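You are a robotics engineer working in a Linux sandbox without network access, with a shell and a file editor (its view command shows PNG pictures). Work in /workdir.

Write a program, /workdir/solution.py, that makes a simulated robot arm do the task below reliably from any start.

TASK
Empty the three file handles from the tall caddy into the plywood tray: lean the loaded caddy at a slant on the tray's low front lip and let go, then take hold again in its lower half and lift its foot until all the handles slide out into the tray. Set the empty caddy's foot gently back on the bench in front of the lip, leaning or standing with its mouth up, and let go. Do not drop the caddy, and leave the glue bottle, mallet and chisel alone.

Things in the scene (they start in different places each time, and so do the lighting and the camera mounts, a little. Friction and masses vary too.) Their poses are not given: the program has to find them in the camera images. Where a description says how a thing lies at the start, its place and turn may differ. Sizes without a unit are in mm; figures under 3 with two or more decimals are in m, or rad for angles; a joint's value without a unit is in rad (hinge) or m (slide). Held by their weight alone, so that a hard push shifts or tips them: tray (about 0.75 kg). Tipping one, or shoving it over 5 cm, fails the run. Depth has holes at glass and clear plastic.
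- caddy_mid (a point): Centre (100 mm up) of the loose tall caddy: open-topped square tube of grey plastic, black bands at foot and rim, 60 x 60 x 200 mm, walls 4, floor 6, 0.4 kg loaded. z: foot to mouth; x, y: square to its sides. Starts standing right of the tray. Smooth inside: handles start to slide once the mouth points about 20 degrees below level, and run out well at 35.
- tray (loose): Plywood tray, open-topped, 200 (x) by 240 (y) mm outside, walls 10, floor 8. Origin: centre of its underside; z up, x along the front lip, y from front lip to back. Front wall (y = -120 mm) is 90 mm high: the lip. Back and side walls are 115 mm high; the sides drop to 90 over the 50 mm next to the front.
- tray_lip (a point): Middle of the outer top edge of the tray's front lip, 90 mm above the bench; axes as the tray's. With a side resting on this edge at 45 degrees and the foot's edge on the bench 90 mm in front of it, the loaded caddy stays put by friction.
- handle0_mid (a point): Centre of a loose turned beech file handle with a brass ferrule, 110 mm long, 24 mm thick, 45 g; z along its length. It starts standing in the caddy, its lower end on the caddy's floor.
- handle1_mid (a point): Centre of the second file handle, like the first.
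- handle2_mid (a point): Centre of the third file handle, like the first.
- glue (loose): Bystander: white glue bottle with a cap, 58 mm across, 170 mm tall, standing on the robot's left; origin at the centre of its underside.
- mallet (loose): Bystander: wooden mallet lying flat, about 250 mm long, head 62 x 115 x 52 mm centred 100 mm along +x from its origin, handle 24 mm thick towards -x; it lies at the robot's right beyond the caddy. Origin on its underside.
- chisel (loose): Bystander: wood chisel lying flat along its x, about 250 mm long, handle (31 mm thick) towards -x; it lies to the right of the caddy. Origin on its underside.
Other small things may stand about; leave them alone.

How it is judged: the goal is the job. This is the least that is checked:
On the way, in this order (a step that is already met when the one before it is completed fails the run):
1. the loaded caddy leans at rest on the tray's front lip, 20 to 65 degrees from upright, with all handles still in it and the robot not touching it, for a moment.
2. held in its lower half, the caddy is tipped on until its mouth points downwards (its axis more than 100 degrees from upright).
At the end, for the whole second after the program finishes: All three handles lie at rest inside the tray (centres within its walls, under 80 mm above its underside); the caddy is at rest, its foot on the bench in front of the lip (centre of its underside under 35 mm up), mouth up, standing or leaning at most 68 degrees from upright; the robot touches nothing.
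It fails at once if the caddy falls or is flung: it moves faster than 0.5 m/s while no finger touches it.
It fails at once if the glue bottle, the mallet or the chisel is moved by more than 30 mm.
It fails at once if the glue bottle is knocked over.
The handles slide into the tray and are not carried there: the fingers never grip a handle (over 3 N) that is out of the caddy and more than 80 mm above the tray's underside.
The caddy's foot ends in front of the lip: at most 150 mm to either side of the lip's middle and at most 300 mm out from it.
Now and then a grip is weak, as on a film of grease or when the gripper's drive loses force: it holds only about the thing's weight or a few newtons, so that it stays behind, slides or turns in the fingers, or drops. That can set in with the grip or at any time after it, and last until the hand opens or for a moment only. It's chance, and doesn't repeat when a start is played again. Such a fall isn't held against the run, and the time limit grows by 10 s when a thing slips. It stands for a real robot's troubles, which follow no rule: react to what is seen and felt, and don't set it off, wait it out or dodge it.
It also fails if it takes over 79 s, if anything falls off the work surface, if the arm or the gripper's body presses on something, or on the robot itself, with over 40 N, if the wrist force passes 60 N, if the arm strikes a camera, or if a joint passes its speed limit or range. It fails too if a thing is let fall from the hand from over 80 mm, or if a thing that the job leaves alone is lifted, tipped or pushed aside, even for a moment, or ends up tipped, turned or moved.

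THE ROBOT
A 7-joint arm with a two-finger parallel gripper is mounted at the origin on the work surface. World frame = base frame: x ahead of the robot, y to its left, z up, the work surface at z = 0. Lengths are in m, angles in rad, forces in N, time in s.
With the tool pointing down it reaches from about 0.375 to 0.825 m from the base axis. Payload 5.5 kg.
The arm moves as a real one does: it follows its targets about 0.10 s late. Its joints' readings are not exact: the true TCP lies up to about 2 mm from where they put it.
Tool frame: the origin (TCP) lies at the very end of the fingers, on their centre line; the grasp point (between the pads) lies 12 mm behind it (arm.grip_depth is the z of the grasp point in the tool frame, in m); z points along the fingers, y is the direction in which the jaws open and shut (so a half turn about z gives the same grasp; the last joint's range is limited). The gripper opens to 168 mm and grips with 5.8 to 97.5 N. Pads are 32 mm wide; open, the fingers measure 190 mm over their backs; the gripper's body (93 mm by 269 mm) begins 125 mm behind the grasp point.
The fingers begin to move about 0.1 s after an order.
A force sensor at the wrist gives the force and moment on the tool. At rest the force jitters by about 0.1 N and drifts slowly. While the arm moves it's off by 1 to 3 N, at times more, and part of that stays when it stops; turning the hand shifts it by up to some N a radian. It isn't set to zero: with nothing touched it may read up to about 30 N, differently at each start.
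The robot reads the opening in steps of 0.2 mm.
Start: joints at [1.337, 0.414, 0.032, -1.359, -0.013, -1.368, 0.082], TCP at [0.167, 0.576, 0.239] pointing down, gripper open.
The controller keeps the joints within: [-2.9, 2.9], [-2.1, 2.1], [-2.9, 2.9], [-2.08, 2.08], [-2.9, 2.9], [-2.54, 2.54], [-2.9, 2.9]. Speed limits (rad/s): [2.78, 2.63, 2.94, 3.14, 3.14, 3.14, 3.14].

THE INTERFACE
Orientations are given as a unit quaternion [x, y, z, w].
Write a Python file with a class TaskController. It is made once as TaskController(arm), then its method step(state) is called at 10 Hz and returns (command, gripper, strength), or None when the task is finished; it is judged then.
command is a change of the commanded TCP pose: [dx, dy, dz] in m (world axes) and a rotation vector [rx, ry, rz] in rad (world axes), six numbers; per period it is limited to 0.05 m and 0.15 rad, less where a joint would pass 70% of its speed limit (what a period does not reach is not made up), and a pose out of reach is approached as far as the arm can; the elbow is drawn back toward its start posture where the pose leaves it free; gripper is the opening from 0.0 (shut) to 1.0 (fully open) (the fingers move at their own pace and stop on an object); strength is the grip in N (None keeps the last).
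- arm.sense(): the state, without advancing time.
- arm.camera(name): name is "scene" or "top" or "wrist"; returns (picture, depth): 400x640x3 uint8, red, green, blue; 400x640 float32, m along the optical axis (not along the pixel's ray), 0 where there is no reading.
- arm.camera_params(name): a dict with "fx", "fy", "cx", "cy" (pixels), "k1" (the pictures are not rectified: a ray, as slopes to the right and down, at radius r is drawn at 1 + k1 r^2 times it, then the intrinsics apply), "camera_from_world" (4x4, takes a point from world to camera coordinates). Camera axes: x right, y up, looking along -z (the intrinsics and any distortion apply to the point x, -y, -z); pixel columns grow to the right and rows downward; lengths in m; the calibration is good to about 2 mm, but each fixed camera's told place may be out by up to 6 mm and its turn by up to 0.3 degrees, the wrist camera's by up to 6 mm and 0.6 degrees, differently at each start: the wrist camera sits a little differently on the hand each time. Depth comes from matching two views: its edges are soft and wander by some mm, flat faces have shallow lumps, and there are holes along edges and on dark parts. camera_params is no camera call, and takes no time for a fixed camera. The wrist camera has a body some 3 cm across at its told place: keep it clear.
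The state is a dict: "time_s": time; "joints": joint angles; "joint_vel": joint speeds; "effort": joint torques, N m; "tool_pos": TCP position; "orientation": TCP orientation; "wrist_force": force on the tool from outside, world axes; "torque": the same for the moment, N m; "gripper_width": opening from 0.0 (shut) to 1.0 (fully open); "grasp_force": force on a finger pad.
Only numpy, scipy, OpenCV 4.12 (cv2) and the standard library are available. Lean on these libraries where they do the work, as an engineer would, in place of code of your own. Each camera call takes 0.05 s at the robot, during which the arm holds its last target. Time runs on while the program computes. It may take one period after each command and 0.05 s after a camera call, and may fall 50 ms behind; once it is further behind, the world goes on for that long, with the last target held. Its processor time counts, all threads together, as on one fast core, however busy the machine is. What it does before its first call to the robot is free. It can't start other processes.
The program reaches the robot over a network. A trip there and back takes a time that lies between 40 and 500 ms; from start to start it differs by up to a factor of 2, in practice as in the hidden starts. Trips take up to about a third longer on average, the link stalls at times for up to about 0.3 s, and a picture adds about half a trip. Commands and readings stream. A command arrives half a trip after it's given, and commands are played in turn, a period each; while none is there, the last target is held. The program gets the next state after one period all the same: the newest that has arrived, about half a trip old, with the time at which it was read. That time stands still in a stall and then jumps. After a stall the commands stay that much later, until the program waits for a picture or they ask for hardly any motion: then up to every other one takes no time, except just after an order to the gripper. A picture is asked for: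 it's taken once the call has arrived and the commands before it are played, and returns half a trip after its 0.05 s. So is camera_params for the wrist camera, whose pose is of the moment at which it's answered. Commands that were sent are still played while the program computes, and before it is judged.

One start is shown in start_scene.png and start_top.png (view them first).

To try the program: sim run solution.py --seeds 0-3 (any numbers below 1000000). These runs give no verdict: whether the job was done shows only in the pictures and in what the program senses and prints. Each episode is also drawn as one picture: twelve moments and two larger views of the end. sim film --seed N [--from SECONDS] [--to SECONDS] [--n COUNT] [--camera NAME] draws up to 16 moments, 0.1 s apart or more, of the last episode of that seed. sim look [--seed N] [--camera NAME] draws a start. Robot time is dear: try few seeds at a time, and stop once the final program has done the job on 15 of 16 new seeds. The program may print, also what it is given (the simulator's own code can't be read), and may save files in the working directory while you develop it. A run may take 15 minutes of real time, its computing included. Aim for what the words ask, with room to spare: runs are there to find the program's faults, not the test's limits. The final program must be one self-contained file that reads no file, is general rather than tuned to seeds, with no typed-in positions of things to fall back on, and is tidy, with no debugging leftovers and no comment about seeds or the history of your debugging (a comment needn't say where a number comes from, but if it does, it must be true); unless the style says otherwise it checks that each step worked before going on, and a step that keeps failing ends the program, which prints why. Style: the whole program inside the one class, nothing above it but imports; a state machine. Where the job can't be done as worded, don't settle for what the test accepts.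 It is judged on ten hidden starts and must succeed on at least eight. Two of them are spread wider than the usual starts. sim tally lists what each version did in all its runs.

View /workdir/start_scene.png

View /workdir/start_top.png

```bash
cd /workdir; ls -la; sim --help; sim run --help; sim film --help; sim look --help; nproc; python3 -c "import numpy, scipy, cv2; print(numpy.__version__, scipy.__version__, cv2.__version__)"; python3 -c "import matplotlib"
```

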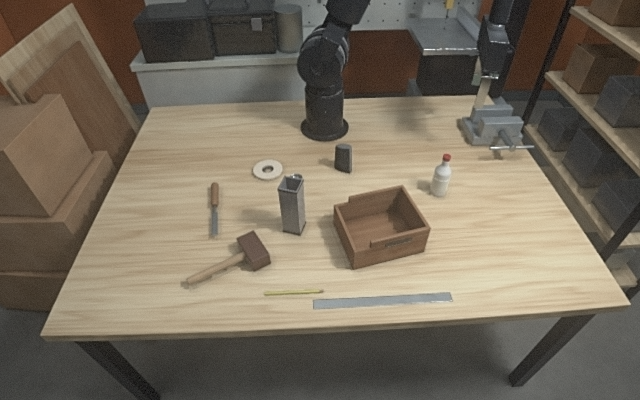

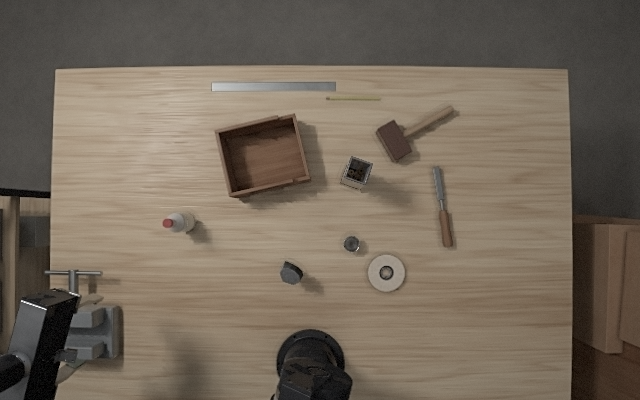

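```text
total 680
drwxr-xr-x  3 agent agent   4096 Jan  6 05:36 .
drwxr-xr-x 23 root  root    4096 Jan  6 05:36 ..
drwxr-xr-x  2 agent agent   4096 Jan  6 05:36 pics
-rw-r--r--  1 agent agent 365106 Jan  1  1970 start_scene.png
-rw-r--r--  1 agent agent 312074 Jan  1  1970 start_top.png
usage: sim [-h] {run,look,film,tally} ...

positional arguments:
  {run,look,film,tally}

options:
  -h, --help            show this help message and exit
usage: sim run [-h] [--seeds SEEDS] [--film] program

positional arguments:
  program

options:
  -h, --help     show this help message and exit
  --seeds SEEDS
  --film
usage: sim film [-h] [--seed SEED] [--from START] [--to STOP] [--n N]
                [--camera CAMERA]

options:
  -h, --help       show this help message and exit
  --seed SEED
  --from START
  --to STOP
  --n N
  --camera CAMERA
usage: sim look [-h] [--seed SEED] [--camera CAMERA]

options:
  -h, --help       show this help message and exit
  --seed SEED
  --camera CAMERA
4
2.3.5 1.16.1 4.12.0
Traceback (most recent call last):
  File "<string>", line 1, in <module>
    import matplotlib
ModuleNotFoundError: No module named 'matplotlib'
```

```bash
cd /workdir; ls pics; for s in 1 2 3 4 5 6; do sim look --seed $s --camera top; done; sim look --seed 1 --camera wrist; ls pics; sim tally
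```

```text
picture: /workdir/pics/look_1.png
picture: /workdir/pics/look_2.png
picture: /workdir/pics/look_3.png
picture: /workdir/pics/look_4.png
picture: /workdir/pics/look_5.png
picture: /workdir/pics/look_6.png
picture: /workdir/pics/look_7.png
look_1.png
look_2.png
look_3.png
look_4.png
look_5.png
look_6.png
look_7.png
no runs yet
```

```bash
cd /workdir; python3 -c "
import cv2,numpy as np
I=[cv2.imread(f'pics/look_{i}.png') for i in range(1,8)];print([i.shape for i in I])
I=[cv2.resize(i,(640,400)) for i in I]+[np.zeros((400,640,3),np.uint8)]
cv2.imwrite('m.png',np.vstack([np.hstack(I[i:i+2]) for i in (0,2,4,6)]))"
```

View /workdir/m.png

```text
[(400, 640, 3), (400, 640, 3), (400, 640, 3), (400, 640, 3), (400, 640, 3), (400, 640, 3), (400, 640, 3)]
```

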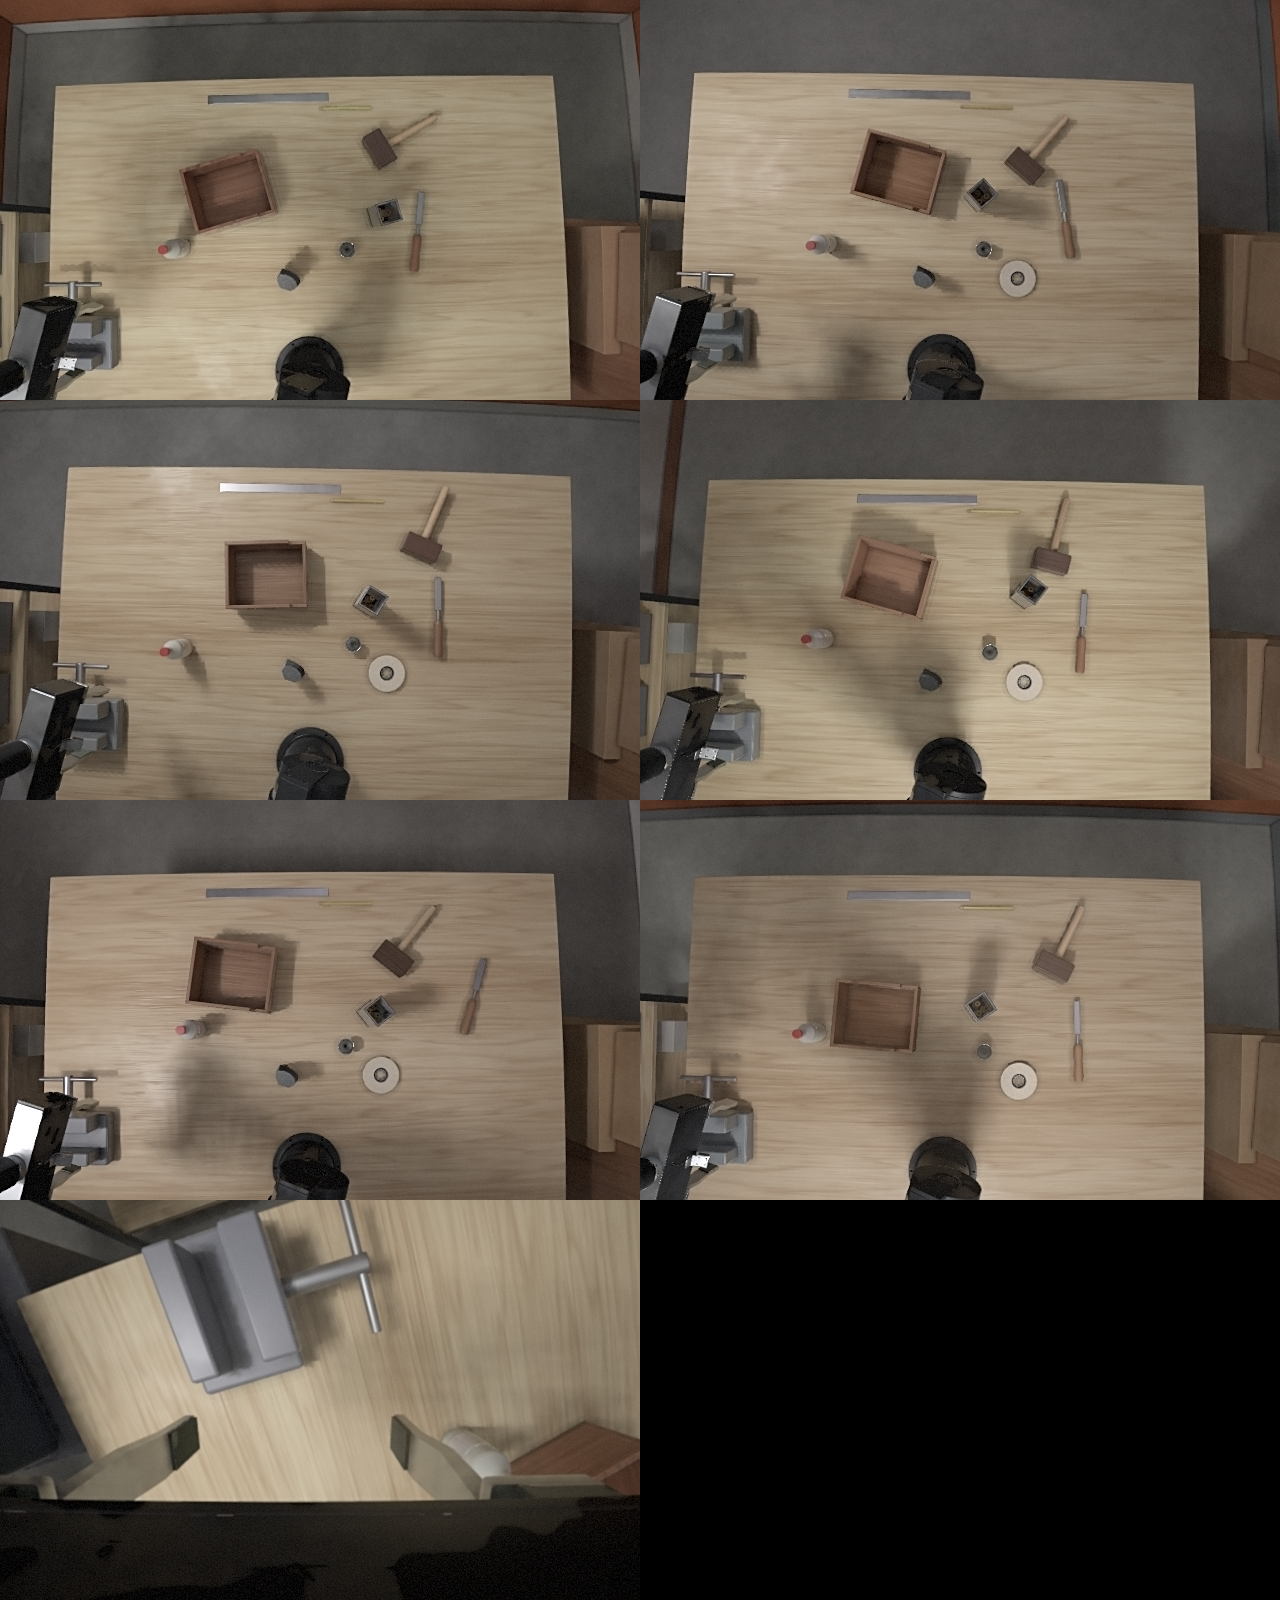

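```bash
cd /workdir; mkdir -p data; cat > probe.py <<'E'
import numpy as np, pickle, time
class TaskController:
    def __init__(s, arm):
        s.arm=arm
    def step(s, st):
        d={'st':st}
        for n in ('top','scene','wrist'):
            d[n]=s.arm.camera(n)+(s.arm.camera_params(n),)
            print(n, s.arm.sense()['time_s'])
        tag='%08x'%(abs(hash(d['top'][2]['camera_from_world'][0][3]))%2**32)
        pickle.dump(d,open(f'/workdir/data/start_{tag}.pkl','wb'))
        print(tag, st, s.arm.grip_depth, [a for a in dir(s.arm) if a[0]!='_'])
        for n in ('top','scene','wrist'):
            p=d[n][2]; print(n,{k:v for k,v in p.items() if k!='camera_from_world'}, np.linalg.inv(p['camera_from_world']).round(3).tolist())
        return None
E
sim run probe.py --seeds 0-5; ls data
```

```text
seed 0: ran (1.95 s)
  peaks (forces smoothed over 0.04 s; joint_speed as a share of its limit): {'wrist_N': 0.08, 'joint_speed': 0.0}
  printed:
    top 0.1417
    scene 0.325
    wrist 0.6083
    5ff842d0 {'time_s': 0.0, 'joints': array([ 1.33749813,  0.41455826,  0.03215185, -1.35975078, -0.01312428,
           -1.36840467,  0.08150357]), 'joint_vel': array([-0.00352833, -0.00137523, -0.00287207, -0.00040996,  0.00182143,
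            0.00606539,  0.00029297]), 'effort': array([-1.58171755e-02, -8.89757427e+01, -3.50804526e+00,  3.53407377e+01,
           -1.75702414e+00, -4.23195711e-03,  1.51998962e-02]), 'tool_pos': array([0.16729624, 0.57594071, 0.23800728]), 'orientation': array([ 7.99678060e-01,  6.00428838e-01, -3.72951262e-04,  2.67640693e-04]), 'wrist_force': array([  3.83094256,   7.16238886, -11.98419923]), 'torque': array([ 0.18012538, -0.22982046, -0.08240461]), 'grasp_force': 0.0, 'gripper_width': 0.9999761450381679} -0.0115 ['IKError', 'camera', 'camera_params', 'grip_depth', 'sense']
    top {'fx': 400.417938799513, 'fy': 400.417938799513, 'cx': 319.51267347322124, 'cy': 200.55274609601142, 'k1': -0.0631556377294688} [[-0.007, 0.998, -0.061, 0.458], [-1.0, -0.007, 0.002, -0.047], [0.002, 0.061, 0.998, 1.265], [0.0, 0.0, 0.0, 1.0]]
    scene {'fx': 379.1301346479416, 'fy': 379.1301346479416, 'cx': 320.5557617368374, 'cy': 198.92479945070195, 'k1': -0.06978338339534791} [[0.042, -0.712, 0.701, 1.421], [0.999, 0.025, -0.033, -0.076], [0.006, 0.702, 0.712, 1.0], [0.0, 0.0, 0.0, 1.0]]
    wrist {'fx': 285.690301154551, 'fy': 285.690301154551, 'cx': 319.83389772232033, 'cy': 200.48389880377874, 'k1': -0.035956539258931046} [[0.96, 0.273, 0.063, 0.205], [-0.28, 0.936, 0.215, 0.647], [-0.0, -0.224, 0.975, 0.477], [0.0, 0.0, 0.0, 1.0]]
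seed 1: ran (1.83 s)
  peaks (forces smoothed over 0.04 s; joint_speed as a share of its limit): {'wrist_N': 0.08, 'joint_speed': 0.0}
  printed:
    top 0.1167
    scene 0.275
    wrist 0.5
    bc72f800 {'time_s': 0.0, 'joints': array([ 1.33750041,  0.41456035,  0.03214866, -1.35975305, -0.01312363,
           -1.36839864,  0.08149906]), 'joint_vel': array([-3.02415457e-03, -9.48021259e-05,  3.70591586e-03,  2.57273224e-03,
            2.25422265e-03,  3.44830621e-03,  1.28074736e-03]), 'effort': array([-1.35985055e-02, -8.89592337e+01, -3.50010878e+00,  3.53603899e+01,
           -1.74231812e+00,  2.10866011e-03,  1.49414094e-02]), 'tool_pos': array([0.16729661, 0.5759416 , 0.23800523]), 'orientation': array([ 7.99676926e-01,  6.00430348e-01, -3.72149931e-04,  2.67313684e-04]), 'wrist_force': array([ 1.01115468, -6.97119836, -3.09414839]), 'torque': array([-0.07407603,  0.01171723, -0.07412975]), 'grasp_force': 0.0, 'gripper_width': 0.9999761450381679} -0.0115 ['IKError', 'camera', 'camera_params', 'grip_depth', 'sense']
    top {'fx': 400.417938799513, 'fy': 400.417938799513, 'cx': 319.51267347322124, 'cy': 200.55274609601142, 'k1': -0.0631556377294688} [[-0.02, 0.997, -0.07, 0.44], [-1.0, -0.021, 0.0, -0.036], [-0.001, 0.07, 0.998, 1.286], [0.0, 0.0, 0.0, 1.0]]
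    scene {'fx': 379.1301346479416, 'fy': 379.1301346479416, 'cx': 320.5557617368374, 'cy': 198.92479945070195, 'k1': -0.06978338339534791} [[0.072, -0.697, 0.713, 1.425], [0.997, 0.046, -0.056, -0.1], [0.006, 0.715, 0.699, 0.963], [0.0, 0.0, 0.0, 1.0]]
    wrist {'fx': 285.690301154551, 'fy': 285.690301154551, 'cx': 319.83389772232033, 'cy': 200.48389880377874, 'k1': -0.035956539258931046} [[0.96, 0.273, 0.063, 0.205], [-0.28, 0.936, 0.215, 0.647], [-0.0, -0.224, 0.975, 0.477], [0.0, 0.0, 0.0, 1.0]]
seed 2: ran (2.04 s)
  peaks (forces smoothed over 0.04 s; joint_speed as a share of its limit): {'wrist_N': 0.08, 'joint_speed': 0.0}
  printed:
    top 0.1583
    scene 0.375
    wrist 0.6917
    b3205bb0 {'time_s': 0.0, 'joints': array([ 1.33750348,  0.41456043,  0.03215013, -1.35975099, -0.01312611,
           -1.36839681,  0.08150058]), 'joint_vel': array([ 0.00206874,  0.00128083,  0.00204955, -0.00292352,  0.0018286 ,
            0.00168908,  0.00021498]), 'effort': array([-1.61150044e-02, -8.89743871e+01, -3.52478280e+00,  3.53405577e+01,
           -1.75250132e+00, -3.11151396e-03, -2.65721041e-03]), 'tool_pos': array([0.1672955 , 0.57594415, 0.23800609]), 'orientation': array([ 7.99675916e-01,  6.00431695e-01, -3.70105368e-04,  2.66734016e-04]), 'wrist_force': array([ -0.28822385,  -2.53881993, -10.32259438]), 'torque': array([ 0.08098966,  0.15051506, -0.04116714]), 'grasp_force': 0.0, 'gripper_width': 0.9999761450381679} -0.0115 ['IKError', 'camera', 'camera_params', 'grip_depth', 'sense']
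    top {'fx': 400.417938799513, 'fy': 400.417938799513, 'cx': 319.51267347322124, 'cy': 200.55274609601142, 'k1': -0.0631556377294688} [[0.012, 0.998, -0.066, 0.451], [-1.0, 0.014, 0.024, -0.02], [0.025, 0.066, 0.998, 1.293], [0.0, 0.0, 0.0, 1.0]]
    scene {'fx': 379.1301346479416, 'fy': 379.1301346479416, 'cx': 320.5557617368374, 'cy': 198.92479945070195, 'k1': -0.06978338339534791} [[0.04, -0.706, 0.707, 1.44], [0.999, 0.04, -0.017, -0.069], [-0.017, 0.707, 0.707, 0.985], [0.0, 0.0, 0.0, 1.0]]
    wrist {'fx': 285.690301154551, 'fy': 285.690301154551, 'cx': 319.83389772232033, 'cy': 200.48389880377874, 'k1': -0.035956539258931046} [[0.96, 0.273, 0.063, 0.205], [-0.28, 0.936, 0.215, 0.647], [-0.0, -0.224, 0.975, 0.478], [0.0, 0.0, 0.0, 1.0]]
seed 3: ran (2.06 s)
  peaks (forces smoothed over 0.04 s; joint_speed as a share of its limit): {'wrist_N': 0.08, 'joint_speed': 0.0}
  printed:
    top 0.1667
    scene 0.3833
    wrist 0.7083
    0c4e6d80 {'time_s': 0.0, 'joints': array([ 1.33750127,  0.41456002,  0.03214785, -1.35975125, -0.01312056,
           -1.36839984,  0.0815013 ]), 'joint_vel': array([ 0.00026903,  0.0019613 , -0.00069706, -0.00212076,  0.00015821,
           -0.0012666 , -0.00023464]), 'effort': array([ 6.45945943e-04, -8.89673372e+01, -3.51616363e+00,  3.53254808e+01,
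           -1.75293052e+00,  6.47073086e-03,  1.83869108e-02]), 'tool_pos': array([0.16729534, 0.57594221, 0.23800602]), 'orientation': array([ 7.99677757e-01,  6.00429243e-01, -3.72690369e-04,  2.66012486e-04]), 'wrist_force': array([3.42418905, 0.08759648, 0.51776392]), 'torque': array([ 0.00161411, -0.05034842, -0.03139865]), 'grasp_force': 0.0, 'gripper_width': 0.9999761450381679} -0.0115 ['IKError', 'camera', 'camera_params', 'grip_depth', 'sense']
    top {'fx': 400.417938799513, 'fy': 400.417938799513, 'cx': 319.51267347322124, 'cy': 200.55274609601142, 'k1': -0.0631556377294688} [[0.023, 0.999, -0.037, 0.465], [-1.0, 0.023, -0.01, -0.036], [-0.009, 0.038, 0.999, 1.292], [0.0, 0.0, 0.0, 1.0]]
    scene {'fx': 379.1301346479416, 'fy': 379.1301346479416, 'cx': 320.5557617368374, 'cy': 198.92479945070195, 'k1': -0.06978338339534791} [[0.046, -0.709, 0.704, 1.44], [0.999, 0.037, -0.028, -0.086], [-0.006, 0.705, 0.71, 0.987], [0.0, 0.0, 0.0, 1.0]]
    wrist {'fx': 285.690301154551, 'fy': 285.690301154551, 'cx': 319.83389772232033, 'cy': 200.48389880377874, 'k1': -0.035956539258931046} [[0.96, 0.273, 0.063, 0.205], [-0.28, 0.936, 0.215, 0.647], [-0.0, -0.224, 0.975, 0.478], [0.0, 0.0, 0.0, 1.0]]
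seed 4: ran (2.06 s)
  peaks (forces smoothed over 0.04 s; joint_speed as a share of its limit): {'wrist_N': 0.08, 'joint_speed': 0.0}
  printed:
    top 0.1667
    scene 0.3833
    wrist 0.7083
    7dcd80d0 {'time_s': 0.0, 'joints': array([ 1.33750095,  0.41456045,  0.03214949, -1.35974942, -0.01312316,
           -1.36839999,  0.08149635]), 'joint_vel': array([-0.00107738, -0.00147839, -0.00159951,  0.00040318,  0.00148055,
            0.00014057, -0.00024358]), 'effort': array([-1.01904588e-02, -8.89877479e+01, -3.52219655e+00,  3.53435852e+01,
           -1.76044068e+00,  1.86222643e-02, -6.65651648e-03]), 'tool_pos': array([0.16729593, 0.5759432 , 0.23800657]), 'orientation': array([ 7.99675768e-01,  6.00431892e-01, -3.71595299e-04,  2.66292765e-04]), 'wrist_force': array([-8.63699071, -0.81459034, -2.55955714]), 'torque': array([ 0.01607547,  0.2633795 , -0.08377697]), 'grasp_force': 0.0, 'gripper_width': 0.9999761450381679} -0.0115 ['IKError', 'camera', 'camera_params', 'grip_depth', 'sense']
    top {'fx': 400.417938799513, 'fy': 400.417938799513, 'cx': 319.51267347322124, 'cy': 200.55274609601142, 'k1': -0.0631556377294688} [[0.013, 0.997, -0.076, 0.442], [-1.0, 0.012, -0.018, -0.049], [-0.017, 0.076, 0.997, 1.288], [0.0, 0.0, 0.0, 1.0]]
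    scene {'fx': 379.1301346479416, 'fy': 379.1301346479416, 'cx': 320.5557617368374, 'cy': 198.92479945070195, 'k1': -0.06978338339534791} [[0.051, -0.691, 0.721, 1.437], [0.999, 0.042, -0.031, -0.061], [-0.009, 0.721, 0.693, 0.987], [0.0, 0.0, 0.0, 1.0]]
    wrist {'fx': 285.690301154551, 'fy': 285.690301154551, 'cx': 319.83389772232033, 'cy': 200.48389880377874, 'k1': -0.035956539258931046} [[0.96, 0.273, 0.063, 0.205], [-0.28, 0.936, 0.215, 0.647], [-0.0, -0.224, 0.975, 0.478], [0.0, 0.0, 0.0, 1.0]]
seed 5: ran (2.0 s)
  peaks (forces smoothed over 0.04 s; joint_speed as a share of its limit): {'wrist_N': 0.08, 'joint_speed': 0.0}
  printed:
    top 0.15
    scene 0.35
    wrist 0.65
    8808b1a0 {'time_s': 0.0, 'joints': array([ 1.33750144,  0.41455803,  0.03214889, -1.35975473, -0.01312272,
           -1.36840286,  0.08149566]), 'joint_vel': array([-0.00177163, -0.00300356,  0.00103179, -0.00046371,  0.00167796,
           -0.00351726, -0.00224258]), 'effort': array([-3.30459123e-03, -8.89917577e+01, -3.50706578e+00,  3.53178818e+01,
           -1.76341977e+00, -7.21150031e-03,  2.19369743e-02]), 'tool_pos': array([0.16729499, 0.57593942, 0.23800588]), 'orientation': array([ 7.99675581e-01,  6.00432139e-01, -3.73791990e-04,  2.68159195e-04]), 'wrist_force': array([ 1.55550616, -8.39402631, -1.67147473]), 'torque': array([-0.49518056, -0.15684467,  0.3471312 ]), 'grasp_force': 0.0, 'gripper_width': 0.9999761450381679} -0.0115 ['IKError', 'camera', 'camera_params', 'grip_depth', 'sense']
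    top {'fx': 400.417938799513, 'fy': 400.417938799513, 'cx': 319.51267347322124, 'cy': 200.55274609601142, 'k1': -0.0631556377294688} [[-0.016, 0.998, -0.056, 0.452], [-1.0, -0.015, 0.018, -0.025], [0.017, 0.056, 0.998, 1.276], [0.0, 0.0, 0.0, 1.0]]
    scene {'fx': 379.1301346479416, 'fy': 379.1301346479416, 'cx': 320.5557617368374, 'cy': 198.92479945070195, 'k1': -0.06978338339534791} [[0.034, -0.708, 0.705, 1.428], [0.999, 0.015, -0.034, -0.089], [0.013, 0.706, 0.708, 0.987], [0.0, 0.0, 0.0, 1.0]]
    wrist {'fx': 285.690301154551, 'fy': 285.690301154551, 'cx': 319.83389772232033, 'cy': 200.48389880377874, 'k1': -0.035956539258931046} [[0.96, 0.273, 0.063, 0.205], [-0.28, 0.936, 0.215, 0.647], [-0.0, -0.224, 0.975, 0.478], [0.0, 0.0, 0.0, 1.0]]
6 run
start_0c4e6d80.pkl
start_5ff842d0.pkl
start_7dcd80d0.pkl
start_8808b1a0.pkl
start_b3205bb0.pkl
start_bc72f800.pkl
```

```bash
cd /workdir; cat > util.py <<'E'
import numpy as np, cv2, pickle, glob
def cloud(dep,p):
    v,u=np.mgrid[:400,:640]
    x=(u-p['cx'])/p['fx'];y=(v-p['cy'])/p['fy']
    a,b=x.copy(),y.copy()
    for _ in range(8):
        f=1+p['k1']*(a*a+b*b);a=x/f;b=y/f
    P=np.stack([a*dep,-b*dep,-dep],-1);T=np.linalg.inv(p['camera_from_world'])
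    return P@T[:3,:3].T+T[:3,3]
E
python3 -c "
from util import *
rows=[]
for t in ['5ff842d0','7dcd80d0']:
    d=pickle.load(open(f'data/start_{t}.pkl','rb'))
    for n,(x0,y0) in (('top',(190,90)),('scene',(200,130))):
        im,dep,p=d[n];P=cloud(dep,p)
        c=cv2.applyColorMap(np.clip((P[...,2]+.02)/.24*255,0,255).astype(np.uint8),cv2.COLORMAP_TURBO);c[dep==0]=0
        rows.append(np.hstack([cv2.resize(a[y0:y0+150,x0:x0+260],None,fx=3,fy=3,interpolation=0) for a in (im[...,::-1],c)]))
        m=(dep>0)&(abs(P[...,2])<.02)&(P[...,0]>.2)&(P[...,0]<.8)&(abs(P[...,1])<.5)
        A=np.c_[P[m][:,:2],np.ones(m.sum())];w=np.linalg.lstsq(A,P[m][:,2],rcond=None)[0];print(n,w,(A@w-P[m][:,2]).std(),P[m][:,2].mean())
cv2.imwrite('m.png',np.vstack(rows))"
```

View /workdir/m.png

```text
top [-1.74801359e-03  7.07150373e-04  7.88298306e-05] 0.004709589658240165 -0.0007825328888129952
scene [-0.00724645  0.00305458  0.00876381] 0.004060080728535737 0.004585002064240191
top [0.00022334 0.00228893 0.00602312] 0.004039584895897058 0.006119682310440263
scene [-0.00493197 -0.0004351   0.01277303] 0.0034064503236807507 0.009998083290286891
```

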